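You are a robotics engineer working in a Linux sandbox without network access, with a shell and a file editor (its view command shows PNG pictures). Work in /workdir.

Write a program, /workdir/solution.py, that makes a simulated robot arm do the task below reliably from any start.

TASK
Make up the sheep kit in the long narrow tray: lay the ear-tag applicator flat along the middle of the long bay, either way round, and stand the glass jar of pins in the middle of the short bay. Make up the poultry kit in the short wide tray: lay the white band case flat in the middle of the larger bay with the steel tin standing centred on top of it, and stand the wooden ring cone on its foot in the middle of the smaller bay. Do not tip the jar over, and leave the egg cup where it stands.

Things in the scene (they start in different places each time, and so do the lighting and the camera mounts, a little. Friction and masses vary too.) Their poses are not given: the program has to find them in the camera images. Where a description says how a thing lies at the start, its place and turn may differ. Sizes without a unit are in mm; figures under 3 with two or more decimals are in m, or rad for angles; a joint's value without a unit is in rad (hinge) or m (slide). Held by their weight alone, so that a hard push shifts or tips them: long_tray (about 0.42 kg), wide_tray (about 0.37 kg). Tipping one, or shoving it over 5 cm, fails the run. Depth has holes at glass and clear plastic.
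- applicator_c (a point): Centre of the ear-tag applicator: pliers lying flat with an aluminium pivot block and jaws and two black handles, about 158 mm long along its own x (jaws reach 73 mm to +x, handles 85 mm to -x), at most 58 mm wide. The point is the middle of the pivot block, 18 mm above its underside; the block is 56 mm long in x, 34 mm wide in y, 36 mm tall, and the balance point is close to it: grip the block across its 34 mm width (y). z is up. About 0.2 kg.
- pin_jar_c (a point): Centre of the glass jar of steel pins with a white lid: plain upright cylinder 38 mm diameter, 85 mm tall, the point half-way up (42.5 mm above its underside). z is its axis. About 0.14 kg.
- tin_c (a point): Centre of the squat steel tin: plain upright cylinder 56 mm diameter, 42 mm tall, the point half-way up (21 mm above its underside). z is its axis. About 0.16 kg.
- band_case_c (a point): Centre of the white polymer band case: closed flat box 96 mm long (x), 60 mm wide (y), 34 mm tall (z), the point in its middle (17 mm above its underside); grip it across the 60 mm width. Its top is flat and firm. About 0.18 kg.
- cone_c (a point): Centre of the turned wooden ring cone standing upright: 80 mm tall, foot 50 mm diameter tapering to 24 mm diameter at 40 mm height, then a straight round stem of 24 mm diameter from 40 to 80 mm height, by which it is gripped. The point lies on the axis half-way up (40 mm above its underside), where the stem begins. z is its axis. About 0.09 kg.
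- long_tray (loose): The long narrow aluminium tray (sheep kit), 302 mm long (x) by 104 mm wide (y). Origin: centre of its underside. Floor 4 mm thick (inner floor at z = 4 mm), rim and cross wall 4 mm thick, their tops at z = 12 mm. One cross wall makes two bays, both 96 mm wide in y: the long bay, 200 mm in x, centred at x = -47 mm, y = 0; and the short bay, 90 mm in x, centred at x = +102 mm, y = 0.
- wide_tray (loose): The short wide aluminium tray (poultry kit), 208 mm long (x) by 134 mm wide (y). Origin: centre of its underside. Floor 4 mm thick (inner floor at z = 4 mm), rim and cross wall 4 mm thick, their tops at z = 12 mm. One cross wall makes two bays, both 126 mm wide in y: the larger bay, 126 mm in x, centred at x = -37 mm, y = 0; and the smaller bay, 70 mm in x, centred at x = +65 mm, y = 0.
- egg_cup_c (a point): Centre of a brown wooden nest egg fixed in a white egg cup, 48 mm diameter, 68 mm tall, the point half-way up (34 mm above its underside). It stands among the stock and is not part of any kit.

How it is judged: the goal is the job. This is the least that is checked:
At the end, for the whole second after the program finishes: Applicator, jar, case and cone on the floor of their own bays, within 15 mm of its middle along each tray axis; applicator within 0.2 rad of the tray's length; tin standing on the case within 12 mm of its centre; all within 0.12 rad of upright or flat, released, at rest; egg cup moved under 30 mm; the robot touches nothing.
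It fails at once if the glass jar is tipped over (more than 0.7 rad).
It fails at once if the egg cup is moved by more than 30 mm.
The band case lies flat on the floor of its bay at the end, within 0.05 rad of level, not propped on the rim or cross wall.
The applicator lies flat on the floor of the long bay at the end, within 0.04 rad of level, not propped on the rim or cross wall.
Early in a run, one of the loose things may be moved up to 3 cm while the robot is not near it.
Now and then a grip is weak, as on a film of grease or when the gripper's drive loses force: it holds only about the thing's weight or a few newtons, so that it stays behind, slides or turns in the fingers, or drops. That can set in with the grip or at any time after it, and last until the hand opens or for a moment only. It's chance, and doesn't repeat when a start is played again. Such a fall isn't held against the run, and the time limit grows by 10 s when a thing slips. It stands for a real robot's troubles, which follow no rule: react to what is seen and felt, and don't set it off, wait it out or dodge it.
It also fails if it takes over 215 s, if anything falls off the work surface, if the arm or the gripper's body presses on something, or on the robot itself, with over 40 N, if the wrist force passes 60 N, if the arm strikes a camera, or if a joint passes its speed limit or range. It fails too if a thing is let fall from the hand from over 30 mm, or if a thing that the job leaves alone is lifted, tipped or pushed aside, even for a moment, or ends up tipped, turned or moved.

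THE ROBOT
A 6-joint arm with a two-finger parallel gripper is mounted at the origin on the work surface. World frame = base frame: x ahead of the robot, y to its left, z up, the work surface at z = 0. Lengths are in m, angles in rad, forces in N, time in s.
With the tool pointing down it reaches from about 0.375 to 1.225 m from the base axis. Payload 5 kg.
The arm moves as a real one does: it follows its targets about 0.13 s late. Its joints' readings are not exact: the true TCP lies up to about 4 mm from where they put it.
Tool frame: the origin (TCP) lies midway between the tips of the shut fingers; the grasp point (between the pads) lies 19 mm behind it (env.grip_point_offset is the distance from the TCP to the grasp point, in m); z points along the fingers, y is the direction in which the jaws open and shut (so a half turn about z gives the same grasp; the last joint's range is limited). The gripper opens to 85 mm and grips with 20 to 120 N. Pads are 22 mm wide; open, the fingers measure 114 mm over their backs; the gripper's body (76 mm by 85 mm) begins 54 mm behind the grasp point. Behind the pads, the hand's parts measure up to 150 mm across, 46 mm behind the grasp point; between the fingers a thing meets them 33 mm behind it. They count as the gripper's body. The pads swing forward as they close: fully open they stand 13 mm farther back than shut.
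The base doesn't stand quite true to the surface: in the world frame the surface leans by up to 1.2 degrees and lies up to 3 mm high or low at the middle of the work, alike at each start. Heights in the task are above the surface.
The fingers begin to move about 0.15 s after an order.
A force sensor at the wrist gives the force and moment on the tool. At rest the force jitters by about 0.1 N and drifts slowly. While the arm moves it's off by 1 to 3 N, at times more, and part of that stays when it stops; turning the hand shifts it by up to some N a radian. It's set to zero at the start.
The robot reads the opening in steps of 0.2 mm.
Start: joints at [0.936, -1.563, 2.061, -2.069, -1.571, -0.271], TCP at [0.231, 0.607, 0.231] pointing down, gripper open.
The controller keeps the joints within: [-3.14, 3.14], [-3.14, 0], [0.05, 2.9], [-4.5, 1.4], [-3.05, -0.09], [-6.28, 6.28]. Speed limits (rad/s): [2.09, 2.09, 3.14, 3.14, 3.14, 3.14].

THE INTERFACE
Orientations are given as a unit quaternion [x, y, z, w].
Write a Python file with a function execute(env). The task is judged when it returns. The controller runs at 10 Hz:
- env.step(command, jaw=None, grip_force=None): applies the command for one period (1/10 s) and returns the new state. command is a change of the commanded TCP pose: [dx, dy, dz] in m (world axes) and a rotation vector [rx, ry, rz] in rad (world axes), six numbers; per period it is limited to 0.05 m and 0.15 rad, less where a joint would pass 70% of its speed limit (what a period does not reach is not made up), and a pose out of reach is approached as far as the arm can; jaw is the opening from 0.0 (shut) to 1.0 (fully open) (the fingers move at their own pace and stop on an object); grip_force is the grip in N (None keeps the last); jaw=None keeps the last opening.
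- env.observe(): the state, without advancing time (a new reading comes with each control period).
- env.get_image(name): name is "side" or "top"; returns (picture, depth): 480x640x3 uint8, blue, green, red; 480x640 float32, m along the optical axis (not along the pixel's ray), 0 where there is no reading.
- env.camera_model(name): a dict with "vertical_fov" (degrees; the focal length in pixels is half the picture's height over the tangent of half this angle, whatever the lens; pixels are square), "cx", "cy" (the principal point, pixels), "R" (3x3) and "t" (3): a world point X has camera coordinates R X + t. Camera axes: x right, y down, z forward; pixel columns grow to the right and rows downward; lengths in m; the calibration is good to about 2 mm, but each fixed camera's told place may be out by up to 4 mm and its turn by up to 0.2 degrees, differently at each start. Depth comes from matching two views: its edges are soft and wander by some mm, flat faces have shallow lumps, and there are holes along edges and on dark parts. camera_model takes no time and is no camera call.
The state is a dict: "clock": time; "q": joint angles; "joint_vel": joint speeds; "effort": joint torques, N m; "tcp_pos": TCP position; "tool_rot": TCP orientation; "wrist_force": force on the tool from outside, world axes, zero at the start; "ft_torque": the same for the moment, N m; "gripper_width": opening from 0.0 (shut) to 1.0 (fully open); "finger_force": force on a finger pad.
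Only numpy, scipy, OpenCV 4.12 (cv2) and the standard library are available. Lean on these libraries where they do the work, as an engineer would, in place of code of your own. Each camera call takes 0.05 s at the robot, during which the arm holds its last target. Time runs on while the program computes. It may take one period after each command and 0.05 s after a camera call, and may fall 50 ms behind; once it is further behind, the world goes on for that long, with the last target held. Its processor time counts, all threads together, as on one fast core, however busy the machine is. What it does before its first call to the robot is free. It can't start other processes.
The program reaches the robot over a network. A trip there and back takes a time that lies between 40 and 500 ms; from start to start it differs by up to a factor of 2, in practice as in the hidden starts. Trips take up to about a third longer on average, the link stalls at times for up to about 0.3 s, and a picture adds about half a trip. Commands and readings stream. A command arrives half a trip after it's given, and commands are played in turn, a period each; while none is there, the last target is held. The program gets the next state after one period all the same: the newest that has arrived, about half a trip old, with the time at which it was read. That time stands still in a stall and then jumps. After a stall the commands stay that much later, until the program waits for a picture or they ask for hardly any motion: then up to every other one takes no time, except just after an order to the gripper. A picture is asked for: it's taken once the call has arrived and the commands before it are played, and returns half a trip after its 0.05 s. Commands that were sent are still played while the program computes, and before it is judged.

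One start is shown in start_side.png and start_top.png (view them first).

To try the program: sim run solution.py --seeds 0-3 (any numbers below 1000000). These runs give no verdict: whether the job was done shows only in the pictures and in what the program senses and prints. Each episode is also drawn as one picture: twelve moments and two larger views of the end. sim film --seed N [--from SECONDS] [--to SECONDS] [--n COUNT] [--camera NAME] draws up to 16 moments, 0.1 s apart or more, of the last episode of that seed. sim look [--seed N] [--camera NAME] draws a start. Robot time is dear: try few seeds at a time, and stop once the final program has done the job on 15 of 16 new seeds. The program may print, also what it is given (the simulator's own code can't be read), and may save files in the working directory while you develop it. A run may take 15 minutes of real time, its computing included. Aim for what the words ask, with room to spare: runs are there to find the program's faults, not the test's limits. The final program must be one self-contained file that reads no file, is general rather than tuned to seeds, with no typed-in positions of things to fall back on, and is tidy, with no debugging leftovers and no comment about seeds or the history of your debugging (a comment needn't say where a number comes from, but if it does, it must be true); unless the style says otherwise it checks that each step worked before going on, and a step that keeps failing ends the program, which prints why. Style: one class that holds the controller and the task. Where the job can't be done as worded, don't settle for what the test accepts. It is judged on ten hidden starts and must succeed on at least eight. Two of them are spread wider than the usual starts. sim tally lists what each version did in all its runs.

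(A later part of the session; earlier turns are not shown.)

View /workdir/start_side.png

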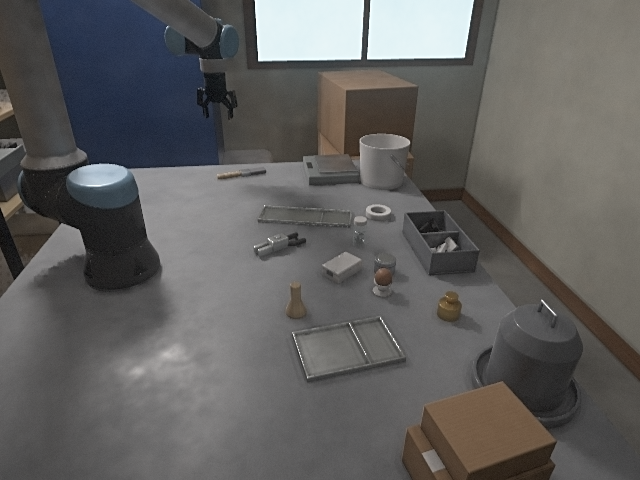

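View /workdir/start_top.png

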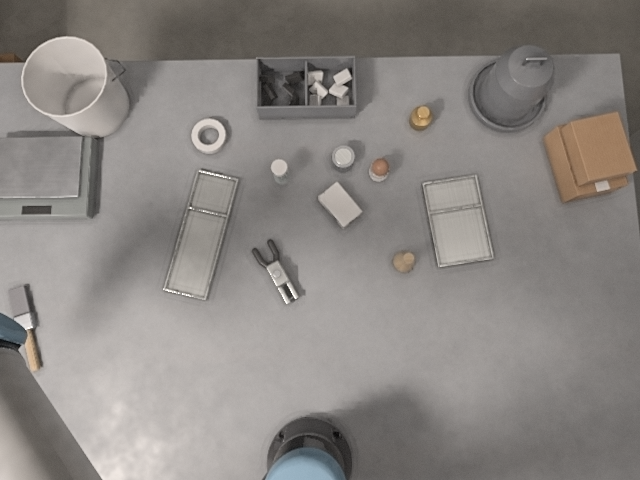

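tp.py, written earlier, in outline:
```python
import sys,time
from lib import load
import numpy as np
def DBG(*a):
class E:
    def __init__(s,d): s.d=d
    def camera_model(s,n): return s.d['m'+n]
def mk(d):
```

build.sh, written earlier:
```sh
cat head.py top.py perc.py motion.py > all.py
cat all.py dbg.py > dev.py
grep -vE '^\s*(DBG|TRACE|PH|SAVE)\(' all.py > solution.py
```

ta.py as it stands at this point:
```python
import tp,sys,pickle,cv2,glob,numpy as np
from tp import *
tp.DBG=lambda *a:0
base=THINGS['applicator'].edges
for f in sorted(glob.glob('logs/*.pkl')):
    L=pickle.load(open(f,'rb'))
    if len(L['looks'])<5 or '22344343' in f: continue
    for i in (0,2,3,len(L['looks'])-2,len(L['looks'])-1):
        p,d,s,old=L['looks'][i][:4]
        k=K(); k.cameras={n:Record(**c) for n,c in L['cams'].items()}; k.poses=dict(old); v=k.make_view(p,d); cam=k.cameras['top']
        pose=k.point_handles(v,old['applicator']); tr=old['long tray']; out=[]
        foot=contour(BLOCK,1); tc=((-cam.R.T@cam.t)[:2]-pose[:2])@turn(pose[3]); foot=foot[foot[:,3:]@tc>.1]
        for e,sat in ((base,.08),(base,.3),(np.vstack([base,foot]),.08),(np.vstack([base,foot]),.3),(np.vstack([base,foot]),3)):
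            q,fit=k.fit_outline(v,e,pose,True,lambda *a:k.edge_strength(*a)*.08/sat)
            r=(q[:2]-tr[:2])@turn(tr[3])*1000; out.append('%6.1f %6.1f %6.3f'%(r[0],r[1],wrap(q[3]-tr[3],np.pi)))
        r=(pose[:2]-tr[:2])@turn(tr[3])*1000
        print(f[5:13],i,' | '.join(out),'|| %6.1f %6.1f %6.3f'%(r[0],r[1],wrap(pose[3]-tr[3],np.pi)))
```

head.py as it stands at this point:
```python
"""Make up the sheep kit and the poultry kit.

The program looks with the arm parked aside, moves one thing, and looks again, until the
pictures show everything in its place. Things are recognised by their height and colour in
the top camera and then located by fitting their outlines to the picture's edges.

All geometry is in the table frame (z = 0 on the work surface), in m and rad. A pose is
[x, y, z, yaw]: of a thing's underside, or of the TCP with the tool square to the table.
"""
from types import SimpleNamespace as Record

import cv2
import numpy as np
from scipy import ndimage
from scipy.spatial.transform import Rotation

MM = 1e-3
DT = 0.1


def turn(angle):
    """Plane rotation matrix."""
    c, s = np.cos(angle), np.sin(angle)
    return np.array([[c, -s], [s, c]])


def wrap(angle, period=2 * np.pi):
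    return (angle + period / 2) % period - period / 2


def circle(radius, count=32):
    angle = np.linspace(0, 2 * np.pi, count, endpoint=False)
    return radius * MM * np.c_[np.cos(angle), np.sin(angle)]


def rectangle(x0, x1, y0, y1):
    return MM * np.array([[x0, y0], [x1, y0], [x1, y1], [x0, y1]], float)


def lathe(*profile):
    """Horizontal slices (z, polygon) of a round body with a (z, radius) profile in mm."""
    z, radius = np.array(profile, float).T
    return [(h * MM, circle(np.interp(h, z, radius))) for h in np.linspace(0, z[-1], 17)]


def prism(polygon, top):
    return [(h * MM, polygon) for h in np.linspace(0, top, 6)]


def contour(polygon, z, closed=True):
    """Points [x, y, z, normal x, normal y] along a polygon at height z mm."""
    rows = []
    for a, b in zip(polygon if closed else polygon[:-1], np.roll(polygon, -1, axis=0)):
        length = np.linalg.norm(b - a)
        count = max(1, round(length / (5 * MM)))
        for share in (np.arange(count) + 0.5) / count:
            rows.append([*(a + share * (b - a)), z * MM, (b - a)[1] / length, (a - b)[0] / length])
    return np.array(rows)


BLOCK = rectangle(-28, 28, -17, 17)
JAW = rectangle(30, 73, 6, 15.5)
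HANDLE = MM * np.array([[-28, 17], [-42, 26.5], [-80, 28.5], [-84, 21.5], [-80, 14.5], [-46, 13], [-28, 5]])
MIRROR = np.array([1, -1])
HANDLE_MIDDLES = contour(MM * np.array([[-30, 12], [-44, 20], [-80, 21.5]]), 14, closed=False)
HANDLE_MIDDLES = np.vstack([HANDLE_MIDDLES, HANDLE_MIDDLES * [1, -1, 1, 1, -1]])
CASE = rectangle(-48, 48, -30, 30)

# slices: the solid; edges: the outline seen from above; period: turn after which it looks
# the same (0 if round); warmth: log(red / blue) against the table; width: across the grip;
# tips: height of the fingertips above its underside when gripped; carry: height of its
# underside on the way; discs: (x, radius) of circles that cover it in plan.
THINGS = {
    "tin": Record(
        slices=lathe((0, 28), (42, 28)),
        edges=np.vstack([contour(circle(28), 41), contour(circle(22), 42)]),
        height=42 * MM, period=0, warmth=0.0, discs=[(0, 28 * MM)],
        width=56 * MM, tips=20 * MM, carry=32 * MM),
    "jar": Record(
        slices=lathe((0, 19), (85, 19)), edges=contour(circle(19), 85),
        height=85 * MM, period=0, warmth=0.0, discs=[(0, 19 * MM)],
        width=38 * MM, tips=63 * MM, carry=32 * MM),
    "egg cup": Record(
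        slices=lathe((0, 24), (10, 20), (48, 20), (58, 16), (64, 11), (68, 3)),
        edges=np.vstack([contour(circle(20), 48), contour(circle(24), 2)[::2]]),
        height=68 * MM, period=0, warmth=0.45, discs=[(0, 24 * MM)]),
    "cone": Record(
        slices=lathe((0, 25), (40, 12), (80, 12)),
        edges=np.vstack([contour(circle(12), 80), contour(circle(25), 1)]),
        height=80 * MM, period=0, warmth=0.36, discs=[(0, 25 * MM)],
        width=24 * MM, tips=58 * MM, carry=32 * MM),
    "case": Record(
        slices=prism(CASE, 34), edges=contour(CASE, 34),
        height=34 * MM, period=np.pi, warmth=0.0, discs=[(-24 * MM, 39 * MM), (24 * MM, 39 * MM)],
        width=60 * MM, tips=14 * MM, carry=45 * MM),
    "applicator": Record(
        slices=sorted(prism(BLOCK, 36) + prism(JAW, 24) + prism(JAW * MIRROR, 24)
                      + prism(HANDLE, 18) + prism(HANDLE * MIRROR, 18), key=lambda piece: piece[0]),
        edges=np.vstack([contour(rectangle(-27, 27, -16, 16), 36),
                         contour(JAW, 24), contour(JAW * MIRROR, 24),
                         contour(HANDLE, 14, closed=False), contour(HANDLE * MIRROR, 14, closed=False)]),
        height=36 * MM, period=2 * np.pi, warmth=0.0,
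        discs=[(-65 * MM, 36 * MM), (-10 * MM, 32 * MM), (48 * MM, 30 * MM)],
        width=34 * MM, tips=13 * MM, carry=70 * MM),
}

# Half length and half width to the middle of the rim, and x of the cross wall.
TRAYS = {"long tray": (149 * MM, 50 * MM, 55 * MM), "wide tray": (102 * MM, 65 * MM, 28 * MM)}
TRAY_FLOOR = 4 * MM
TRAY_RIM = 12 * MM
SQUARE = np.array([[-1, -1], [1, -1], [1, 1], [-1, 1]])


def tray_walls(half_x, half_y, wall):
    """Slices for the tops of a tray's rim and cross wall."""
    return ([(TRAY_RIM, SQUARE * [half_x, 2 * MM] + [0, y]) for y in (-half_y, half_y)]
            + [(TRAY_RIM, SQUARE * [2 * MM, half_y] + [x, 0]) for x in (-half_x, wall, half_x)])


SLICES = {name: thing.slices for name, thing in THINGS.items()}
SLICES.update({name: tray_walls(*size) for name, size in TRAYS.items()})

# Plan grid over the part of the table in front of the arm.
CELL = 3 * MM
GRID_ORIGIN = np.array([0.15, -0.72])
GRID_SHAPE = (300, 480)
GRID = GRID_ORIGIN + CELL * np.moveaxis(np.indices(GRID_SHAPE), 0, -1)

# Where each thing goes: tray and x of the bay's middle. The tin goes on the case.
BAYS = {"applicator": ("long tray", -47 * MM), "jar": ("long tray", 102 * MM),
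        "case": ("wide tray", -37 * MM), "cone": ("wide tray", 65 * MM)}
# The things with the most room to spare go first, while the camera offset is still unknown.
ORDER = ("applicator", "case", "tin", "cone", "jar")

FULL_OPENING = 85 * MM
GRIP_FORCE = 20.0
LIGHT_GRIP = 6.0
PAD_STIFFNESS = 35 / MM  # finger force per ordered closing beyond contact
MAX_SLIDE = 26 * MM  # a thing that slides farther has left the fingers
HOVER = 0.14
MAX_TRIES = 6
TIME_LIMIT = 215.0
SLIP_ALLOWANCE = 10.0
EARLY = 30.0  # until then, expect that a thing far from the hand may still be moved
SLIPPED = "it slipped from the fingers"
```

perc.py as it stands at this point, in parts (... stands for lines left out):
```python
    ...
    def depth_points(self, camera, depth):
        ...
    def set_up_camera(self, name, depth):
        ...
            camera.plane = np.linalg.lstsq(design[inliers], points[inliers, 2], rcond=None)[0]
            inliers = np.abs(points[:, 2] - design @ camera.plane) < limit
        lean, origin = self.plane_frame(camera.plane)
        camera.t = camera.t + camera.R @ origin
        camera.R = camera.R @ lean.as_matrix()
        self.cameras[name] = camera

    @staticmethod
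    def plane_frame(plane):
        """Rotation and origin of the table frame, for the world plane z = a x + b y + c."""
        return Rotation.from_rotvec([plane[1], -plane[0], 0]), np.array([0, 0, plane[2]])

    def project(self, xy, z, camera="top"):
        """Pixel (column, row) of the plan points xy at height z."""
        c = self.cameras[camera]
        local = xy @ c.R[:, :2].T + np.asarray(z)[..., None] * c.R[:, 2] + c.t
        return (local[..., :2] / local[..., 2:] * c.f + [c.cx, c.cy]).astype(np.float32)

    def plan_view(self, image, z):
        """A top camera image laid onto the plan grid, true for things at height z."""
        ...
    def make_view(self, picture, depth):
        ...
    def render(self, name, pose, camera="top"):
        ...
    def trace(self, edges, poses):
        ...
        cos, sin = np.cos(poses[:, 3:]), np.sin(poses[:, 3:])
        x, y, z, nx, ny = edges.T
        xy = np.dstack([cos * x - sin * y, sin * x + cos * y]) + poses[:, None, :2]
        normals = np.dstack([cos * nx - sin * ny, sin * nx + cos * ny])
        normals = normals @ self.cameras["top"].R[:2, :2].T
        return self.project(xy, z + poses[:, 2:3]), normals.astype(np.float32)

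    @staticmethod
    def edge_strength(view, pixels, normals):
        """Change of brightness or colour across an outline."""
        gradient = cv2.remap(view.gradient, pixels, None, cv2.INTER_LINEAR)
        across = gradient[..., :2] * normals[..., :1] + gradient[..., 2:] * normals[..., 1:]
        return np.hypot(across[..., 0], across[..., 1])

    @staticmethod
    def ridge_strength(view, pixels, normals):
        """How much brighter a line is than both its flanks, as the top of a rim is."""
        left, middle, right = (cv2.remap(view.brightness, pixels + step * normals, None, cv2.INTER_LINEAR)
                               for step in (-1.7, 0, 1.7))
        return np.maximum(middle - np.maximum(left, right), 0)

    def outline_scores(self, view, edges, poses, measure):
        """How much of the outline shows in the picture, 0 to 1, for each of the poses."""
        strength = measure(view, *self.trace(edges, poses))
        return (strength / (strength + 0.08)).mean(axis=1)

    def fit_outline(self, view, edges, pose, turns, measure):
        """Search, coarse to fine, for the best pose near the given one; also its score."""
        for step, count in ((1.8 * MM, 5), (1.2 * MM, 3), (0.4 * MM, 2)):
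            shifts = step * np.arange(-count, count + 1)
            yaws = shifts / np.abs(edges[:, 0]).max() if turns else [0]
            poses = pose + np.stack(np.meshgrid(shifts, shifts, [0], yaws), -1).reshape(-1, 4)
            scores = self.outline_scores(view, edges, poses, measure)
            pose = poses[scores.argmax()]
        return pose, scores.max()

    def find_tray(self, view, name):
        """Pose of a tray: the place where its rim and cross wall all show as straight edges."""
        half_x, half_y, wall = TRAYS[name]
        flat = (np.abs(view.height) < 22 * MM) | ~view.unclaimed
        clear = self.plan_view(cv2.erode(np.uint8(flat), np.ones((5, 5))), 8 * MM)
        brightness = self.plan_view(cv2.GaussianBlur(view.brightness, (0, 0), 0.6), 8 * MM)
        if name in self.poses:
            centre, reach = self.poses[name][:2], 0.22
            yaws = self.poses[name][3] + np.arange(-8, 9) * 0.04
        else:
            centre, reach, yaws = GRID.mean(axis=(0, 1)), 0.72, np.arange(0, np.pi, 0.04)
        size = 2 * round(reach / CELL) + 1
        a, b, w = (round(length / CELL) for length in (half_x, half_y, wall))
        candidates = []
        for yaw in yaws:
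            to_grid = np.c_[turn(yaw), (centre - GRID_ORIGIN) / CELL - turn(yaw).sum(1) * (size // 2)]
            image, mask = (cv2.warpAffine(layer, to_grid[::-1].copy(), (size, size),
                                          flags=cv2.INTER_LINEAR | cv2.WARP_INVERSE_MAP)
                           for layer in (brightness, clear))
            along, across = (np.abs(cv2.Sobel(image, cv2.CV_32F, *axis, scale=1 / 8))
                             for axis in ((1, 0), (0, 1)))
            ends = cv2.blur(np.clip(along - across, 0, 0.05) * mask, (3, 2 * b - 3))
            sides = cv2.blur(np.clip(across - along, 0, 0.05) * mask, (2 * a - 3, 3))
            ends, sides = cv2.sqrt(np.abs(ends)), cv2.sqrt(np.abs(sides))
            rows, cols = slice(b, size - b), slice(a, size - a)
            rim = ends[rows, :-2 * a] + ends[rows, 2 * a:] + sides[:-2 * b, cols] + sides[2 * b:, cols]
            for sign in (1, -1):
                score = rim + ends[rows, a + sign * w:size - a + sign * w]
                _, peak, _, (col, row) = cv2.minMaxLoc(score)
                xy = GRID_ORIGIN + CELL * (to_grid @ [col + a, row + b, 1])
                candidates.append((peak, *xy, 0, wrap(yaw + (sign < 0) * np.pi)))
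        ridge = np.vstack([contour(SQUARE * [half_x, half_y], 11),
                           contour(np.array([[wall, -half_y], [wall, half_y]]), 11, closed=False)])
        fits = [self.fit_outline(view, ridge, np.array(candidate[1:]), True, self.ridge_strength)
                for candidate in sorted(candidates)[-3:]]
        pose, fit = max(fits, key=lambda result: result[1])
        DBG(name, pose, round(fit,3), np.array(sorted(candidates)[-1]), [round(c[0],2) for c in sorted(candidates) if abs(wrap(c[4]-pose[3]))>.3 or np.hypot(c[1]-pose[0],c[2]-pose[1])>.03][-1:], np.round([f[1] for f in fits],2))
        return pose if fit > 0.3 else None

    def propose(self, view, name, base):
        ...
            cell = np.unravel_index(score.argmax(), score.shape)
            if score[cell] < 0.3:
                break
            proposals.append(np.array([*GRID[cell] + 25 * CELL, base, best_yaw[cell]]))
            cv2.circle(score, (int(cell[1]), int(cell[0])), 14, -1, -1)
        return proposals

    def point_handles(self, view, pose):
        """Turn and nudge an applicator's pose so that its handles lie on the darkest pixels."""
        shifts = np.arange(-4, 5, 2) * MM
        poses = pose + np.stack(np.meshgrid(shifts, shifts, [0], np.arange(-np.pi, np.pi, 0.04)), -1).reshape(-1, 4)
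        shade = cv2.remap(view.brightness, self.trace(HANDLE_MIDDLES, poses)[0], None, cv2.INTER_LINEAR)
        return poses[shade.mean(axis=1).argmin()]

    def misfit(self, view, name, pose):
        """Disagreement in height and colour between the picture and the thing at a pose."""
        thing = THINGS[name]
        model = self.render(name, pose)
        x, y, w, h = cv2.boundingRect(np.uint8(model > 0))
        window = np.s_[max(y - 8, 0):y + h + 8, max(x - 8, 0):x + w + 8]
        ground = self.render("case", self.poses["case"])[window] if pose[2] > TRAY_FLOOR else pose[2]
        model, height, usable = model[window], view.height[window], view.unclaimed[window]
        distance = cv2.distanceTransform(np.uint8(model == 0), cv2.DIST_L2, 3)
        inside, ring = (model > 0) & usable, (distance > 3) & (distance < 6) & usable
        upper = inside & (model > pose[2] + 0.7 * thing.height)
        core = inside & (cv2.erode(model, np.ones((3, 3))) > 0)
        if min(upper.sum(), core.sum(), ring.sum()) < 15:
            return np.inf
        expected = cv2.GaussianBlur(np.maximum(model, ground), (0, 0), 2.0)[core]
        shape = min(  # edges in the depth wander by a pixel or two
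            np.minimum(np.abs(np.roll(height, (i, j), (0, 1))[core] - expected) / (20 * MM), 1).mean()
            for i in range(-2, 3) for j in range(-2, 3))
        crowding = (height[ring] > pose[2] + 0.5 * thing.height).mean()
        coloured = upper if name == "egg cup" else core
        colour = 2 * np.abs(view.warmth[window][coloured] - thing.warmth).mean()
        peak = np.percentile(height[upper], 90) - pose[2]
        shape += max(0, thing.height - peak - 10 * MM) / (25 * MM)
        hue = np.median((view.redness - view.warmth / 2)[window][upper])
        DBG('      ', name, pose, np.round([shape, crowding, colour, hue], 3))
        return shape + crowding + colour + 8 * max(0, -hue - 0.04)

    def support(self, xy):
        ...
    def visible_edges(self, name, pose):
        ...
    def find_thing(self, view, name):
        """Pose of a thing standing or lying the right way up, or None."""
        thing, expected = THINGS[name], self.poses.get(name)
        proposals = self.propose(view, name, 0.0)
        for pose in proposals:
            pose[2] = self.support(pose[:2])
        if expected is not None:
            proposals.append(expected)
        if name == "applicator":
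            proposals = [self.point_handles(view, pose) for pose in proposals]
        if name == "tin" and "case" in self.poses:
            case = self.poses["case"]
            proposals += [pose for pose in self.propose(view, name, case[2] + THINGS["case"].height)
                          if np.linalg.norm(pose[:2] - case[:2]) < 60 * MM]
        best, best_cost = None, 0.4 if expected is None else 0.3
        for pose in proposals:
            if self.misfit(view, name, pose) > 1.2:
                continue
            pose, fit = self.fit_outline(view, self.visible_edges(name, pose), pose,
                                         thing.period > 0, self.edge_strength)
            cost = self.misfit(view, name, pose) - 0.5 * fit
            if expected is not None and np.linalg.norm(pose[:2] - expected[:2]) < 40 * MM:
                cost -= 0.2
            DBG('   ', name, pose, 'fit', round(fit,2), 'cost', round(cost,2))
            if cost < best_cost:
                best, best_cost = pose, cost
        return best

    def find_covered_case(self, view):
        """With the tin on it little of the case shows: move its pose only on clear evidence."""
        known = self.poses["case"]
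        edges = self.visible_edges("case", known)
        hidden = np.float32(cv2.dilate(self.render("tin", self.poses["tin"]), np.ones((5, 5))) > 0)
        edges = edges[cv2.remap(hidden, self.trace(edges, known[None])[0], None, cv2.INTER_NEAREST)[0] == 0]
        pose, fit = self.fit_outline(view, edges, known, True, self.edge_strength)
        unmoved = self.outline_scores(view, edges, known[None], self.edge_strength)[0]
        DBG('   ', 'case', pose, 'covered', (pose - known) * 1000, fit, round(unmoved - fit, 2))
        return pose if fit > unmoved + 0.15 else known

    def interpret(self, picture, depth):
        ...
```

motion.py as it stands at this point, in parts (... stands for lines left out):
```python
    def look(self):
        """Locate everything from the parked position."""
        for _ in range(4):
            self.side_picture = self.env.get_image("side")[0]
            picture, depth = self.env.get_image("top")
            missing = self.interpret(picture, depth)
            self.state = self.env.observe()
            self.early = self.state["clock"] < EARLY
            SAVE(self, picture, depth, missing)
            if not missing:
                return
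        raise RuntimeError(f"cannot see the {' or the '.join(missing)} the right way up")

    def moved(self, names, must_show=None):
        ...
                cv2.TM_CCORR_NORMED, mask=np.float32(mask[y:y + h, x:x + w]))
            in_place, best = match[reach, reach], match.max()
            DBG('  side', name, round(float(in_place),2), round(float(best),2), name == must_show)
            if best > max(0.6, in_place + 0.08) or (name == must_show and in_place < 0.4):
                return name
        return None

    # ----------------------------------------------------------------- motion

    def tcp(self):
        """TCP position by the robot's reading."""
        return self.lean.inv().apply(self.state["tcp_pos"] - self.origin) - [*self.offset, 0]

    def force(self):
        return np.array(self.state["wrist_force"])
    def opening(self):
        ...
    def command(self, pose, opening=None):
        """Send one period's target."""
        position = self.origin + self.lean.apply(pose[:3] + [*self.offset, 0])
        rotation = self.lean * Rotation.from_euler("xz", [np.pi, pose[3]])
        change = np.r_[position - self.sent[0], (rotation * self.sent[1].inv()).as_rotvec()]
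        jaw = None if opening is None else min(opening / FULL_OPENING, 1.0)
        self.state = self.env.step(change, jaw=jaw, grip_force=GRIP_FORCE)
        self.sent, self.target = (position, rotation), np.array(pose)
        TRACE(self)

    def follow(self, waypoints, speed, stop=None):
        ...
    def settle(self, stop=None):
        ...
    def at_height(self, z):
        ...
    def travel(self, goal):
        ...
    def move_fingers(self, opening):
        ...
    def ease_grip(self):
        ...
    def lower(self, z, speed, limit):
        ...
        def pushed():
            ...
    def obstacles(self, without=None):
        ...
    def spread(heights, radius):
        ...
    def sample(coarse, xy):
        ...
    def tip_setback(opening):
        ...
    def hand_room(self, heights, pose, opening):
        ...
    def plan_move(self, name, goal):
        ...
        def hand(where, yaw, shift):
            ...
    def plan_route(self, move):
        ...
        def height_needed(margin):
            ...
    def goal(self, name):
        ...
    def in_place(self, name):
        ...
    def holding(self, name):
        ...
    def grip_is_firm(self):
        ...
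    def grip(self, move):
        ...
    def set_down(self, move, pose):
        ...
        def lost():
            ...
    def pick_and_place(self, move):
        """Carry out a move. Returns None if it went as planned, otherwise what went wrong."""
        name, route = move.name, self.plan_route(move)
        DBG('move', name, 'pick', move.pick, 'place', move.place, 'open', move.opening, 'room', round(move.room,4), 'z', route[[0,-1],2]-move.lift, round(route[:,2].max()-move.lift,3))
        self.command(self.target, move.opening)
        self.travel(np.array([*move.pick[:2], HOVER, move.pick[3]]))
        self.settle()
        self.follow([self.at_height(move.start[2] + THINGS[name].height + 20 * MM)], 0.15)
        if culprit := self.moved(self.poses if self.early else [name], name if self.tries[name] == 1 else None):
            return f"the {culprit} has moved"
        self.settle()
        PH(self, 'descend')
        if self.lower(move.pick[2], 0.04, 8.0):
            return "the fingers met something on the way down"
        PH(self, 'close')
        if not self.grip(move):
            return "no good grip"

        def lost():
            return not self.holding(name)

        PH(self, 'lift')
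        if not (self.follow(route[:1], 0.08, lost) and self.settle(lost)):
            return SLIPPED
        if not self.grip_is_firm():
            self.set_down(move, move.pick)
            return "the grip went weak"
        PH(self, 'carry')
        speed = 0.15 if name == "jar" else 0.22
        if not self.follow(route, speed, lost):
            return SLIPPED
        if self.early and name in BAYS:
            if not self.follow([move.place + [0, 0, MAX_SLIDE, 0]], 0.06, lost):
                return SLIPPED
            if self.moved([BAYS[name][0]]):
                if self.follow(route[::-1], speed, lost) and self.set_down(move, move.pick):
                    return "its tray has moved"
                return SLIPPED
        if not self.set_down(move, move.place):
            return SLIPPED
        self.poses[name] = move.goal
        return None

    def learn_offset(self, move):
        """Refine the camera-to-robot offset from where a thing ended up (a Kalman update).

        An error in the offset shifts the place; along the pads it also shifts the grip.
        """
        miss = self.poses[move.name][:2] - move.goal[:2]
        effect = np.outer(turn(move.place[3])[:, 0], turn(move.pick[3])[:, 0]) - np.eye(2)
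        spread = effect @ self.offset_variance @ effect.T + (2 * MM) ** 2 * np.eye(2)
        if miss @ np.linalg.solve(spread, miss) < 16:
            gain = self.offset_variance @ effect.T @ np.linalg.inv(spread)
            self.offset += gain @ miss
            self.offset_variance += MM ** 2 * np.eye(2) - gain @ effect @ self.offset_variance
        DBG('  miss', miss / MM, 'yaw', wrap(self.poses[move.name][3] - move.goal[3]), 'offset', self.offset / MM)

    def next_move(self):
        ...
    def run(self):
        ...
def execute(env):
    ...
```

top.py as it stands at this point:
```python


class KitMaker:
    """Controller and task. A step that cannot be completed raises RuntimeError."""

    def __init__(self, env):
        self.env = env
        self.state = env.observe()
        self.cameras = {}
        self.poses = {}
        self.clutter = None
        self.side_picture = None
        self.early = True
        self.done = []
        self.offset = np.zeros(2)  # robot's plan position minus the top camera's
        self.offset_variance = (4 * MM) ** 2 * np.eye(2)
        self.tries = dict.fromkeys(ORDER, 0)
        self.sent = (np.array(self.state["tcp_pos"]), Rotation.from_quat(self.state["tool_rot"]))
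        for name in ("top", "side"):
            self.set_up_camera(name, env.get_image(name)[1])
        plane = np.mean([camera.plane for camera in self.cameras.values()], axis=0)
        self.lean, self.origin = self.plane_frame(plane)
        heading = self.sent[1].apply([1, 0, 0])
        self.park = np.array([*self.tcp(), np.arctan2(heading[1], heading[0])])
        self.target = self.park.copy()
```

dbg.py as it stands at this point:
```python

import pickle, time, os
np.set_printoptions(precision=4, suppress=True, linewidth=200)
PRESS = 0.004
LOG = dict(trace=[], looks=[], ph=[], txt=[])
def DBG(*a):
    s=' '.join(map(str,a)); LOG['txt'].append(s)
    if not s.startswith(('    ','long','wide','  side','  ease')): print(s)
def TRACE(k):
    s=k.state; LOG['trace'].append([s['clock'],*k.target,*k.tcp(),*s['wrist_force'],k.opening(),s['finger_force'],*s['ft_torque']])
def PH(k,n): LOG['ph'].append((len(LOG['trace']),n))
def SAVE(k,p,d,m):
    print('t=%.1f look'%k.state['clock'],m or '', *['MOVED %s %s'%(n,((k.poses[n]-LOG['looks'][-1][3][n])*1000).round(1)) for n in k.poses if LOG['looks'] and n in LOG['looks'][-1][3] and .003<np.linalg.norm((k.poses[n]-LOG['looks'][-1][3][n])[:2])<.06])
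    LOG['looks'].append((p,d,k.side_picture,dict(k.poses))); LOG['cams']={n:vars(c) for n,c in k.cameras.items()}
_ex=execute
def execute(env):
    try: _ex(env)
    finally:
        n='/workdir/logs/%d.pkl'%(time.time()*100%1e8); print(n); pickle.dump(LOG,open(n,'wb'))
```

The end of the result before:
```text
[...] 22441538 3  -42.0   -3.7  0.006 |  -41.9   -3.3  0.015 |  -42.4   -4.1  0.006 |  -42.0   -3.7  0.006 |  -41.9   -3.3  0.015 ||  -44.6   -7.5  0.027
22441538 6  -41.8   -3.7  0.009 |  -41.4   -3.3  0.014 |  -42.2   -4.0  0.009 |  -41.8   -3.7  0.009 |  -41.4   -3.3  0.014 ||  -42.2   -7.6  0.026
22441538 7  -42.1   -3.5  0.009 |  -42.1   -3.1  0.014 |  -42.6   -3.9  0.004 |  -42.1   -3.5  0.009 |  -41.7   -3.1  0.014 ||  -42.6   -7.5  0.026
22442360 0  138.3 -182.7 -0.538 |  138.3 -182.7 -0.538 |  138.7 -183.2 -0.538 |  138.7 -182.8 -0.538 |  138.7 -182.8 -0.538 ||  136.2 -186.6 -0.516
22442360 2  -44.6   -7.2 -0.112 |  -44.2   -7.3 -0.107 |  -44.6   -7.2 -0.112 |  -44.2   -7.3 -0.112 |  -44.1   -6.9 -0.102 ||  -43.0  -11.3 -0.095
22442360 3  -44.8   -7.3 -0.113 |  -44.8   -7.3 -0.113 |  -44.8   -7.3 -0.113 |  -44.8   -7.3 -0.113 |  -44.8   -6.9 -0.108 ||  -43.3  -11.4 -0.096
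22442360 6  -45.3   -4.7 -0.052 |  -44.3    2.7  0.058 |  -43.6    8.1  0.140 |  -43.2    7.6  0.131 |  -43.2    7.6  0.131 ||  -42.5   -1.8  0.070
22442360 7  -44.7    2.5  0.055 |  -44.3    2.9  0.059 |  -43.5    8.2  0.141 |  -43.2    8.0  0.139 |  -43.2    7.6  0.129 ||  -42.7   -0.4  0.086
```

```bash
cd /workdir; python3 - <<'E'
s=open('ta.py').read()
s=s.replace("q,fit=k.fit_outline(v,e,pose,True,lambda *a:k.edge_strength(*a)*.08/sat)","""F=[k.fit_outline(v,e,pose+[*(turn(pose[3])[:,1]*.06*a),0,a],True,lambda *a:k.edge_strength(*a)*.08/sat) for a in (-.15,0,.15)]; q,fit=max(F,key=lambda x:x[1]); o=[x[1] for x in F if abs(x[0][3]-q[3])>.04]""")
s=s.replace("'%6.1f %6.1f %6.3f'%(r[0],r[1],wrap(q[3]-tr[3],np.pi))","'%6.1f %6.1f %6.3f %.2f'%(r[0],r[1],wrap(q[3]-tr[3],np.pi),max(o,default=0)/fit)")
open('ta.py','w').write(s)
E
OPENBLAS_NUM_THREADS=1 python3 ta.py
```

```text
22377074 0   30.2  338.9  0.210 0.92 |   31.0  338.9  0.210 0.80 |   30.2  338.9  0.210 0.92 |   30.2  338.9  0.210 0.80 |   31.4  338.9  0.214 0.78 ||   32.7  335.3  0.248
22377074 2  -45.3   -1.2 -0.032 0.96 |  -45.3   -1.2 -0.032 0.95 |  -46.2   -1.2 -0.030 0.95 |  -44.9   -1.2 -0.032 0.93 |  -44.6   -1.6 -0.030 0.91 ||  -42.7   -1.6  0.028
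22377074 3  -45.6   -1.3 -0.029 0.95 |  -44.9   -1.4 -0.031 0.92 |  -46.4   -1.3 -0.029 0.93 |  -44.8   -1.3 -0.034 0.90 |  -44.9   -1.4 -0.031 0.88 ||  -40.9    0.4  0.068
22377074 5  -44.7   -1.3 -0.029 0.95 |  -44.8   -1.3 -0.030 0.92 |  -44.8   -1.3 -0.030 0.93 |  -44.5   -1.3 -0.033 0.90 |  -44.4   -1.3 -0.030 0.88 ||  -42.6    0.5  0.068
22377074 6  -44.7   -1.4 -0.031 0.95 |  -44.7   -1.4 -0.031 0.92 |  -44.8   -1.3 -0.029 0.93 |  -44.6   -1.4 -0.034 0.90 |  -44.7   -1.4 -0.031 0.88 ||  -40.7    0.4  0.068
22381235 0   77.4  456.6  1.498 0.93 |   77.8  456.5  1.503 0.83 |   77.4  456.6  1.498 0.94 |   77.4  456.6  1.503 0.85 |   77.8  456.5  1.503 0.82 ||   82.3  455.3  1.530
22381235 2  -40.7    0.4  0.015 0.89 |  -39.7    0.3  0.015 0.89 |  -41.1    0.5  0.015 0.89 |  -38.9    0.3  0.015 0.89 |  -39.3    0.3  0.020 0.86 ||  -37.8   -3.1  0.058
22381235 3  -40.9    0.4  0.015 0.89 |  -39.9    0.4  0.015 0.89 |  -38.9    0.7  0.020 0.89 |  -39.1    0.3  0.015 0.89 |  -39.5    0.3  0.020 0.86 ||  -38.0   -3.0  0.058
22381235 6  -41.0    0.5  0.018 0.00 |  -40.4    0.4  0.018 0.89 |  -41.0    0.5  0.018 0.90 |  -40.4    0.4  0.018 0.89 |  -39.6   -0.0  0.013 0.89 ||  -39.9   -3.6  0.051
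22381235 7  -40.8    0.6  0.015 0.89 |  -40.2    0.1  0.015 0.89 |  -40.8    0.6  0.015 0.89 |  -38.6    0.4  0.015 0.88 |  -39.0    0.0  0.015 0.89 ||  -39.7   -3.1  0.058
22385493 0    9.4 -222.9 -1.559 0.00 |    9.8 -223.4 -1.557 0.00 |    9.3 -222.3 -1.559 0.00 |    9.6 -222.0 -1.557 0.00 |    9.9 -222.2 -1.554 0.00 ||    5.3 -222.5 -1.549
22385493 2    9.3 -222.7 -1.557 0.00 |   10.0 -223.6 -1.554 0.00 |    9.3 -222.3 -1.559 0.00 |    9.6 -222.0 -1.557 0.00 |   10.0 -222.6 -1.554 0.00 ||    5.3 -222.5 -1.549
22385493 3  -38.6    0.8  0.037 1.00 |  -39.5    4.9 -0.036 0.00 |  -39.3    5.2 -0.030 0.98 |  -39.3    5.2 -0.034 0.00 |  -39.5    4.5 -0.031 0.00 ||  -38.5    1.0 -0.036
22385493 7  -45.1   -2.1  0.072 0.99 |  -46.5    1.8  0.007 0.97 |  -46.1    2.4  0.007 1.00 |  -46.1    2.0  0.007 0.95 |  -46.4    1.7  0.007 0.91 ||  -45.1   -4.3  0.038
22385493 8  -45.1   -2.1  0.072 0.99 |  -46.5    1.8  0.007 0.97 |  -46.1    2.4  0.007 1.00 |  -46.1    2.0  0.007 0.95 |  -46.4    1.7  0.007 0.91 ||  -45.1   -4.3  0.038
22437966 0   -0.2  230.0 -0.834 0.00 |   -0.2  230.0 -0.834 0.00 |   -0.4  230.5 -0.834 0.00 |   -0.2  230.0 -0.834 0.00 |   -0.2  230.0 -0.834 0.00 ||    3.5  232.4 -0.817
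22437966 2  -51.8   -3.2  0.015 0.00 |  -51.8   -3.2  0.015 0.00 |  -51.4   -2.8  0.015 0.00 |  -51.8   -3.2  0.015 0.00 |  -52.2   -2.8  0.011 0.00 ||  -51.6   -7.2 -0.006
22437966 3  -51.3   -3.0  0.015 0.00 |  -51.7   -3.4  0.015 0.00 |  -51.3   -3.0  0.015 0.00 |  -51.7   -3.0  0.011 0.00 |  -51.7   -3.0  0.011 0.00 ||  -51.5   -7.4 -0.006
22437966 4  -51.2   -3.3  0.015 0.00 |  -51.6   -3.3  0.015 0.00 |  -51.2   -2.9  0.015 0.00 |  -51.6   -2.9  0.010 0.00 |  -51.6   -2.9  0.010 0.00 ||  -51.1   -7.3 -0.006
22437966 5  -51.7   -3.1  0.013 0.00 |  -51.7   -3.1  0.013 0.00 |  -51.3   -2.6  0.008 0.00 |  -51.7   -3.1  0.013 0.00 |  -52.1   -3.1  0.013 0.00 ||  -51.6   -7.1 -0.009
22439939 0   95.6 -558.4 -1.567 0.00 |   95.4 -557.6 -1.567 0.81 |   95.6 -558.4 -1.567 0.00 |   95.5 -558.0 -1.567 0.00 |   95.5 -558.0 -1.567 0.79 ||   91.7 -559.2  1.553
22439939 2  -49.6   -0.1 -0.000 0.95 |  -49.2    0.0 -0.000 0.93 |  -49.5   -0.4 -0.000 0.00 |  -49.1   -0.4 -0.000 0.00 |  -49.6   -0.1 -0.000 0.88 ||  -50.5   -4.3 -0.022
22439939 3  -49.6   -0.1 -0.002 0.00 |  -49.6   -0.1 -0.002 0.92 |  -49.5   -0.4  0.003 0.00 |  -49.3   -0.4  0.001 0.00 |  -49.6   -0.1 -0.002 0.88 ||  -53.0   -3.0 -0.023
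22439939 5  -49.4   -0.0 -0.002 0.95 |  -49.4   -0.0 -0.002 0.93 |  -49.3   -0.4  0.003 0.96 |  -49.3   -0.4 -0.002 0.00 |  -49.4   -0.0 -0.002 0.89 ||  -50.7   -4.4 -0.023
22439939 6  -49.5   -0.1 -0.001 0.89 |  -49.1   -0.0 -0.001 0.87 |  -49.5   -0.4  0.000 0.92 |  -49.5   -0.1 -0.001 0.90 |  -49.1   -0.0 -0.001 0.88 ||  -53.5   -0.9 -0.065
22441538 0 -144.9 -353.6  1.173 0.00 | -144.5 -353.2  1.173 0.79 | -145.3 -353.5  1.173 0.89 | -144.9 -353.4  1.173 0.85 | -144.4 -352.6  1.173 0.82 || -140.5 -354.0  1.190
22441538 2  -42.2   -3.7  0.009 0.00 |  -41.8   -3.7  0.009 0.95 |  -42.2   -4.1  0.004 0.00 |  -41.8   -3.7  0.009 0.00 |  -41.7   -3.3  0.014 0.95 ||  -42.6   -7.7  0.026
22441538 3  -42.0   -3.7  0.006 0.97 |  -41.7   -3.2  0.016 0.95 |  -42.4   -4.1  0.006 0.00 |  -42.0   -3.7  0.006 0.97 |  -41.9   -3.3  0.015 0.95 ||  -44.6   -7.5  0.027
22441538 6  -41.8   -3.7  0.009 0.00 |  -41.4   -3.3  0.014 0.95 |  -42.2   -4.0  0.009 0.00 |  -41.8   -3.7  0.009 0.00 |  -41.4   -3.3  0.014 0.95 ||  -42.2   -7.6  0.026
22441538 7  -42.1   -3.5  0.009 0.00 |  -42.1   -3.1  0.014 0.95 |  -42.6   -3.9  0.004 0.00 |  -42.1   -3.5  0.009 0.00 |  -41.7   -3.1  0.014 0.95 ||  -42.6   -7.5  0.026
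22442360 0  138.4 -182.7 -0.538 0.00 |  138.3 -182.7 -0.538 0.00 |  138.6 -183.1 -0.538 0.00 |  138.7 -182.8 -0.538 0.00 |  138.4 -182.7 -0.538 0.82 ||  136.2 -186.6 -0.516
22442360 2  -44.6   -7.2 -0.112 0.96 |  -44.4   -7.2 -0.110 0.96 |  -44.6   -7.2 -0.112 0.97 |  -44.4   -7.2 -0.110 0.98 |  -44.4   -6.8 -0.105 1.00 ||  -43.0  -11.3 -0.095
22442360 3  -44.8   -7.3 -0.113 0.96 |  -44.7   -7.3 -0.111 0.96 |  -44.8   -7.3 -0.113 0.97 |  -44.8   -7.3 -0.113 0.98 |  -44.6   -6.9 -0.106 0.99 ||  -43.3  -11.4 -0.096
22442360 6  -44.6   -4.4 -0.053 0.94 |  -44.2   -4.4 -0.053 0.98 |  -44.2   -4.4 -0.053 0.98 |  -43.2    7.6  0.131 0.99 |  -43.1    7.5  0.129 1.00 ||  -42.5   -1.8  0.070
22442360 7  -45.2   -4.6 -0.057 0.98 |  -44.4   -4.6 -0.057 0.99 |  -44.2   -4.6 -0.057 0.98 |  -43.8   -4.7 -0.062 1.00 |  -43.8   -4.7 -0.062 1.00 ||  -42.7   -0.4  0.086
```

```bash
cd /workdir; cat > th.py <<'E'
import tp,sys,pickle,cv2,glob,numpy as np
from tp import *
from scipy.optimize import minimize
tp.DBG=lambda *a:0
S=[]
for d in load():
    k=mk(d); k.interpret(*d['top'][0]); v=k.make_view(*d['top'][0]); S.append((k,v,k.poses['applicator']))
def model(p):
    rx,ry,kx,ky,tx,ty,r,z0,z1,z2=p; rows=[]
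    P=np.array([[rx,ry,z0],[kx,ky,z1],[tx,ty,z2]])
    for a,b,n,s0 in ((P[0],P[1],3,.35),(P[1],P[2],8,0)):
        d=(b-a)[:2]/np.linalg.norm((b-a)[:2]); nn=np.array([d[1],-d[0]])
        for s in np.linspace(s0,1,n):
            c=a+s*(b-a)
            for sg in (1,-1): rows.append([*(c[:2]+sg*r*nn),c[2],*(sg*nn)])
    for an in (-1,-.5,0,.5,1):
        nn=turn(an)@d; rows.append([*(P[2,:2]+r*nn),z2,*nn])
    e=np.array(rows)*[MM,MM,MM,1,1]; return np.vstack([e,e*[1,-1,1,1,-1]])
def dark(view,pixels,normals):
    g=cv2.remap(view.gradient,pixels,None,cv2.INTER_LINEAR)
    return g[...,0]*normals[...,0]+g[...,2]*normals[...,1]
def sc(p): e=model(p); return -np.mean([dark(v,*k.trace(e,q[None])).mean() for k,v,q in S])
p0=np.array([-28,11,-44,20,-77,21.5,7,14,14,12.])
r=minimize(sc,p0,method='Powell',options=dict(maxiter=6)); print(sc(p0),r.fun,r.x.round(1))
e=model(r.x)
def fit(k,v,q):
    for st,n in((1.5e-3,7),(.5e-3,3),(.25e-3,2)):
        s=st*np.arange(-n,n+1); G=np.stack(np.meshgrid(s,s,s/.06),-1).reshape(-1,3)
        P=np.zeros((len(G),4)); P[:,3]=q[3]+G[:,2]; P[:,2]=q[2]
        P[:,:2]=q[:2]-.058*turn(q[3])[:,0]+G[:,:2]+.058*np.c_[np.cos(P[:,3]),np.sin(P[:,3])]
        q=P[dark(v,*k.trace(e,P)).mean(1).argmax()]
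    return q
for k,v,q in S:
    f=fit(k,v,q); print(((f-q)[:2]@turn(q[3])*1000).round(1),round(f[3]-q[3],3))
for f in sorted(glob.glob('logs/*.pkl')):
    L=pickle.load(open(f,'rb'))
    if len(L['looks'])<5 or '22344343' in f: continue
    for i in (1,2,3,len(L['looks'])-2,len(L['looks'])-1):
        p,d,s,old=L['looks'][i][:4]
        k=K(); k.cameras={n:Record(**c) for n,c in L['cams'].items()}; v=k.make_view(p,d); tr=old['long tray']
        q=fit(k,v,old['applicator']); r=(q[:2]-tr[:2])@turn(tr[3])*1000
        print(f[5:13],i,'%6.1f %6.1f %6.3f'%(r[0],r[1],wrap(q[3]-tr[3],np.pi)))
E
OPENBLAS_NUM_THREADS=1 python3 th.py
```

```text
-0.20306817 -0.2561018 [-15.6  14.4 -74.3  20.9 -74.8  20.9   8.2  10.7  15.5  14.5]
[-2.1 -2. ] -0.012
[ 0.1 -0.2] -0.008
[0.5 0.3] 0.004
[-0.7  0. ] 0.0
[-1.2 -1.9] -0.017
[1.2 0.1] -0.004
[-0.5 -0.2] 0.0
[ 0.2 -0.6] -0.012
[-1.6  3.1] 0.046
[2.1 1.6] 0.029
22377074 1  -46.5    4.8 -0.025
22377074 2  -44.2   -0.8 -0.024
22377074 3  -44.4   -1.0 -0.028
22377074 5  -44.1   -0.9 -0.027
22377074 6  -44.2   -1.0 -0.028
22381235 1  -39.8   -0.7 -0.002
22381235 2  -39.4   -2.1 -0.025
22381235 3  -39.8   -1.6 -0.017
22381235 6  -40.0   -0.6  0.001
22381235 7  -39.7   -0.6 -0.000
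22385493 1   10.5 -224.9 -1.555
22385493 2   10.7 -224.6 -1.560
22385493 3  -39.9    2.9 -0.006
22385493 7  -46.6   -1.2  0.053
22385493 8  -46.6   -1.2  0.053
22437966 1  -52.0   -3.5  0.024
22437966 2  -52.3   -3.5  0.024
22437966 3  -52.2   -3.7  0.024
22437966 4  -52.0   -3.6  0.024
22437966 5  -52.2   -3.6  0.025
22439939 1   75.3 -560.7 -1.555
22439939 2  -49.2   -2.9  0.041
22439939 3  -49.0   -1.8  0.027
22439939 5  -49.0   -2.1  0.032
22439939 6  -49.0   -2.1  0.035
22441538 1 -144.3 -352.2  1.169
22441538 2  -41.9   -5.4 -0.026
22441538 3  -41.6   -4.2 -0.008
22441538 6  -41.0   -3.0  0.012
22441538 7  -41.3   -2.8  0.007
22442360 1  -37.0  -16.6  0.005
22442360 2  -44.9    1.3  0.024
22442360 3  -44.6    0.9  0.019
22442360 6  -44.2    3.5  0.073
22442360 7  -44.5    2.9  0.064
```

```bash
cd /workdir; python3 - <<'E'
def R(a,b):
    global s
    assert a in s,a
    s=s.replace(a,b)
s=open('head.py').read()
i=s.index("HANDLE_MIDDLES = contour"); j=s.index("CASE = rect")
s=s[:i]+'''HANDLE_EDGES = contour(HANDLE, 13, closed=False)
HANDLE_EDGES = np.vstack([HANDLE_EDGES, HANDLE_EDGES * [1, -1, 1, 1, -1]])
'''+s[j:]
R('''contour(JAW * MIRROR, 24),
                         contour(HANDLE, 14, closed=False), contour(HANDLE * MIRROR, 14, closed=False)]),''','''contour(JAW * MIRROR, 24), HANDLE_EDGES]),''')
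R('''# Plan grid''','''# Stages (step, steps to each side) of the search that fits an outline.
WIDE_SEARCH = ((1.8 * MM, 5), (1.2 * MM, 3), (0.4 * MM, 2))
NARROW_SEARCH = ((0.8 * MM, 2), (0.4 * MM, 1))

# Plan grid''')
open('head.py','w').write(s)

s=open('perc.py').read()
R("pose, turns, measure):","pose, turns, measure, stages=WIDE_SEARCH):")
R("in ((1.8 * MM, 5), (1.2 * MM, 3), (0.4 * MM, 2)):","in stages:")
R('''    @staticmethod
    def ridge_strength''','''    @staticmethod
    def dark_strength(view, pixels, normals):
        """Rise of brightness outwards, scaled down so that only black counts in full."""
        gradient = cv2.remap(view.gradient, pixels, None, cv2.INTER_LINEAR)
        return 0.05 * np.maximum(gradient[..., 0] * normals[..., 0] + gradient[..., 2] * normals[..., 1], 0)

    @staticmethod
    def ridge_strength''')
i=s.index("    def point_handles"); j=s.index("    def misfit")
s=s[:i]+'''    def fit_handles(self, view, pose):
        """Pose of the applicator from its black handles; its metal parts can blend into a tray."""
        poses = pose + np.arange(-np.pi, np.pi, 0.04)[:, None] * [0, 0, 0, 1]
        inside = HANDLE_EDGES.copy()
        inside[:, :2] -= 6 * MM * inside[:, 3:]
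        shade = cv2.remap(view.brightness, self.trace(inside, poses)[0], None, cv2.INTER_LINEAR)
        pose = poses[shade.mean(axis=1).argmin()]
        middle = HANDLE_EDGES[:, 0].mean()
        pose = pose + [*middle * turn(pose[3])[:, 0], 0, 0]
        pose, _ = self.fit_outline(view, HANDLE_EDGES - [middle, 0, 0, 0, 0], pose, True, self.dark_strength)
        return pose - [*middle * turn(pose[3])[:, 0], 0, 0]

'''+s[j:]
R("self.point_handles(view","self.fit_handles(view")
R('''            pose, fit = self.fit_outline(view, self.visible_edges(name, pose), pose,
                                         thing.period > 0, self.edge_strength)''','''            pose, fit = self.fit_outline(
                view, self.visible_edges(name, pose), pose, thing.period > 0, self.edge_strength,
                NARROW_SEARCH if name == "applicator" else WIDE_SEARCH)''')
R('''            if self.misfit(view, name, pose) > 1.2:
                continue
''','''            if self.misfit(view, name, pose) > 1.2:
                continue
''')
open('perc.py','w').write(s)

s=open('motion.py').read()
R('''            self.side_picture = self.env.get_image("side")[0]
            picture, depth = self.env.get_image("top")
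            missing = self.interpret(picture, depth)
''','''            self.pictures = {camera: self.env.get_image(camera) for camera in ("side", "top")}
            missing = self.interpret(*self.pictures["top"])
''')
R("SAVE(self, picture, depth, missing)","SAVE(self, *self.pictures['top'], missing)")
i=s.index("    def moved"); j=s.index("    # ----------------------------------------------------------------- motion")
s=s[:i]+'''    @staticmethod
    def detail(picture):
        """A picture's fine detail, much the same in light and in shadow."""
        shade = np.log(cv2.cvtColor(picture, cv2.COLOR_BGR2GRAY).astype(np.float32) + 10)
        return cv2.GaussianBlur(shade, (0, 0), 0.8) - cv2.GaussianBlur(shade, (0, 0), 2.5)

    def moved(self, names, camera):
        """Which of these has moved since the last look, if any, going by what the arm does not hide."""
        picture, depth = self.env.get_image(camera)
        CHECK(self, camera, picture, depth, names)
        reach = 16
        before, now = (np.pad(self.detail(image), reach) for image in (self.pictures[camera][0], picture))
        heights = self.depth_points(self.cameras[camera], depth)[..., 2]
        holes = cv2.morphologyEx(np.uint8((depth == 0) & (self.pictures[camera][1] > 0)),
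                                 cv2.MORPH_OPEN, np.ones((3, 3))) > 0
        for name in names:
            model = self.render(name, self.poses[name], camera)
            mask = np.pad(np.float32(cv2.dilate(model, np.ones((5, 5))) > 0), reach)
            x, y, w, h = cv2.boundingRect(np.uint8(mask))
            if w == 0:
                continue
            hidden = cv2.dilate(np.uint8(holes | (heights > model.max() + 15 * MM)), np.ones((9, 9)))
            area = np.s_[y - reach:y + h + reach, x - reach:x + w + reach]
            clear = np.pad(np.float32(hidden == 0), reach)[area]
            image, mask = now[area] * clear, mask[y:y + h, x:x + w]
            template = before[y:y + h, x:x + w] * mask
            product, image_power, template_power = (
                cv2.matchTemplate(*pair, cv2.TM_CCORR)
                for pair in ((image, template), (image ** 2, mask), (clear, template ** 2)))
            shown = template_power / np.sum(template ** 2)
            match = product / np.sqrt(np.maximum(image_power * template_power, 1e-9)) * (shown > 0.25)
            DBG('  side', camera, name, *np.round([match[reach, reach], match.max(), shown[reach, reach]], 2))
            if shown[reach, reach] > 0.25 and match.max() > max(0.65, match[reach, reach] + 0.15):
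                return name
        return None

'''+s[j:]
R('''        if culprit := self.moved(self.poses if self.early else [name], name if self.tries[name] == 1 else None):
            return f"the {culprit} has moved"
''','''        if self.early:
            culprit = self.moved(self.poses, "top") or self.moved(self.poses, "side")
        else:
            culprit = self.moved([name], "side")
        if culprit:
            return f"the {culprit} has moved"
''')
R("if self.moved([BAYS[name][0]]):",'if any(self.moved(BAYS[name][:1], camera) for camera in self.cameras):')
R('''        return self.lean.inv().apply(self.state["tcp_pos"] - self.origin) - [*self.offset, 0]
''','''        position = self.lean.inv().apply(self.state["tcp_pos"] - self.origin)
        return position - [*self.offset_terms(position) @ self.offset, 0]
''')
R("pose[:3] + [*self.offset, 0]","pose[:3] + [*self.offset_terms(pose) @ self.offset, 0]")
R('''    def tcp(self):''','''    @staticmethod
    def offset_terms(pose):
        """Effect at a place of the camera-to-robot offset: shift x, shift y, scale and turn."""
        x, y = pose[:2] - GRID.mean(axis=(0, 1)) * [0.8, 0]
        return np.array([[1, 0, x, -y], [0, 1, y, x]])

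    def tcp(self):''')
R("GRID.mean(axis=(0, 1)) * [0.8, 0]","GRID_MIDDLE")
R('''        effect = np.outer(turn(move.place[3])[:, 0], turn(move.pick[3])[:, 0]) - np.eye(2)
''','''        along_pads = np.outer(turn(move.place[3])[:, 0], turn(move.pick[3])[:, 0])
        effect = along_pads @ self.offset_terms(move.pick) - self.offset_terms(move.place)
''')
R("self.offset_variance += MM ** 2 * np.eye(2) - gain @","self.offset_variance -= gain @")
open('motion.py','w').write(s)
s=open('perc.py').read(); R("GRID.mean(axis=(0, 1)), 0.72","GRID_MIDDLE, 0.72"); open('perc.py','w').write(s)
s=open('head.py').read(); R("np.indices(GRID_SHAPE), 0, -1)\n","np.indices(GRID_SHAPE), 0, -1)\nGRID_MIDDLE = GRID.mean(axis=(0, 1))\n"); open('head.py','w').write(s)
s=open('top.py').read()
R("self.side_picture = None","self.pictures = {}")
R('''np.zeros(2)  # robot's plan position minus the top camera's''','''np.zeros(4)  # from the top camera's plan positions to the robot's''')
R("(4 * MM) ** 2 * np.eye(2)","np.diag([4 * MM, 4 * MM, 0.006, 0.003]) ** 2")
open('top.py','w').write(s)
s=open('dbg.py').read()
R("k.side_picture","k.pictures['side']")
R("_ex=execute","def CHECK(k,c,p,d,n): LOG.setdefault('checks',[]).append((len(LOG['looks'])-1,c,p,d,list(n),dict(k.poses)))\n_ex=execute")
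open('dbg.py','w').write(s)
E
sed -i 's/PH|SAVE/PH|SAVE|CHECK/' build.sh
cat > ta.py <<'E'
import tp,sys,pickle,cv2,glob,numpy as np
from tp import *
tp.DBG=lambda *a:0
for f in sorted(glob.glob('logs/*.pkl')):
    L=pickle.load(open(f,'rb')); out=[]
    if len(L['looks'])<5 or '22344343' in f: continue
    for i in (0,1,2,3,len(L['looks'])-2,len(L['looks'])-1):
        p,d,s,old=L['looks'][i][:4]
        k=K(); k.cameras={n:Record(**c) for n,c in L['cams'].items()}; k.poses=dict(old); v=k.make_view(p,d); tr=old['long tray']
        if i==0: del k.poses['applicator']
        q=k.find_thing(v,'applicator'); r=(q[:2]-tr[:2])@turn(tr[3])*1000; out.append('%6.1f %6.1f %6.3f'%(r[0],r[1],wrap(q[3]-tr[3],np.pi)))
    print(f[5:13],' | '.join(out))
E
export OPENBLAS_NUM_THREADS=1; python3 ta.py; python3 tp.py | grep -E "^(rep|\[|    app)" | grep -vE "cost (0\.[4-9]|1)" | cut -c1-80,190-
```

```text
22377074   30.1  338.9  0.212 |  -47.1    5.0 -0.016 |  -45.4   -1.4 -0.028 |  -45.3   -1.1 -0.031 |  -45.1   -1.0 -0.030 |  -45.2   -1.1 -0.031
22381235   77.5  456.2  1.503 |  -40.9    0.3  0.019 |  -40.8    0.3  0.019 |  -40.8    0.3  0.021 |  -40.8    0.1  0.018 |  -41.0    0.3  0.020
22385493    9.7 -222.9 -1.560 |   10.1 -223.8 -1.554 |    9.7 -223.8 -1.554 |  -40.1    3.7 -0.017 |  -46.9    0.0  0.036 |  -47.1   -0.0  0.039
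22437966   -0.3  230.3 -0.834 |  -51.7   -3.2  0.012 |  -51.8   -3.2  0.014 |  -51.4   -3.3  0.013 |  -51.2   -3.2  0.011 |  -51.5   -3.1  0.011
22439939   95.7 -558.1 -1.564 |   75.8 -560.8 -1.565 |  -49.4    0.1  0.000 |  -49.3   -0.1  0.001 |  -49.3   -0.1  0.006 |  -49.3   -0.1  0.005
22441538 -144.5 -353.5  1.173 | -144.5 -353.6  1.175 |  -41.9   -3.7  0.004 |  -41.9   -3.9  0.002 |  -42.1   -3.8  0.002 |  -42.1   -3.3  0.007
22442360  138.6 -182.5 -0.536 |  -37.2  -18.1 -0.026 |  -44.8   -0.3 -0.006 |  -44.8   -2.4 -0.031 |  -44.1    2.7  0.049 |  -44.5    2.8  0.053
    applicator [0.5783 0.1748 0.     1.4328] fit 0.7 cost -0.04
[] 2.3385255336761475
rep 1.437347650527954 {'long tray': [0.0, -0.0, -0.0], 'wide tray': [0.0, 0.2, 0ase': [0.0, 0.0, 0.0], 'applicator': [0.6, -0.6, 7.7]}
    applicator [0.5438 0.0946 0.     0.2146] fit 0.66 cost -0.02
[] 2.2204155921936035
rep 1.1584742069244385 {'long tray': [0.2, 0.1, -1.1], 'wide tray': [0.1, -0.0, 'case': [-0.2, 0.0, 0.0], 'applicator': [-0.1, 0.2, 1.9]}
    applicator [ 0.3743 -0.2164  0.      1.372 ] fit 0.71 cost -0.04
[] 2.866992473602295
rep 1.1241424083709717 {'long tray': [0.0, 0.0, 0.0], 'wide tray': [-0.1, 0.1, -ase': [0.0, 0.0, 0.0], 'applicator': [0.0, 0.0, 0.0]}
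    applicator [0.5711 0.0053 0.     1.5928] fit 0.69 cost -0.04
[] 2.3390820026397705
rep 1.165144920349121 {'long tray': [-0.1, 0.1, -1.1], 'wide tray': [-0.2, -0.1,case': [0.0, 0.0, 0.0], 'applicator': [0.2, 0.0, 0.6]}
    applicator [ 0.6078  0.255   0.     -0.4697] fit 0.68 cost -0.1
[] 2.366032838821411
rep 1.297471046447754 {'long tray': [-0.2, -0.0, -0.0], 'wide tray': [-0.2, -0.1 'case': [0.0, -0.0, 0.0], 'applicator': [-0.1, 0.4, 7.7]}
    applicator [ 0.464  -0.0538  0.      1.2712] fit 0.71 cost -0.13
[] 2.2776358127593994
rep 1.2774269580841064 {'long tray': [0.0, 0.0, -0.0], 'wide tray': [-0.4, 0.2, case': [0.0, -0.0, 0.0], 'applicator': [-0.0, 0.0, -0.1]}
    applicator [ 0.4426 -0.1191  0.      2.2671] fit 0.66 cost -0.14
[] 2.484590768814087
rep 1.3373229503631592 {'long tray': [0.1, -0.0, 0.0], 'wide tray': [-0.1, 0.2, case': [0.0, 0.0, 0.0], 'applicator': [0.2, -0.3, 0.9]}
    applicator [ 0.528   0.1722  0.     -0.6996] fit 0.7 cost -0.12
[] 2.5677521228790283
rep 1.186457633972168 {'long tray': [0.0, 0.1, 0.0], 'wide tray': [-0.2, 0.2, -0ase': [0.0, 0.0, 7.1], 'applicator': [0.1, 0.0, -1.8]}
    applicator [ 0.484  -0.1527  0.     -2.1454] fit 0.68 cost -0.13
[] 2.288844585418701
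rep 1.1410772800445557 {'long tray': [0.4, -0.1, 1.6], 'wide tray': [-0.1, -0.2,case': [0.0, 0.0, 0.0], 'applicator': [1.3, 0.7, 6269.7]}
    applicator [ 0.5365  0.1925  0.     -0.9169] fit 0.68 cost -0.07
[] 3.4194581508636475
rep 1.3398573398590088 {'long tray': [0.0, -0.2, -1.1], 'wide tray': [0.1, -0.0,case': [0.0, 0.0, 0.0], 'applicator': [-0.1, 0.6, -1.5]}
```

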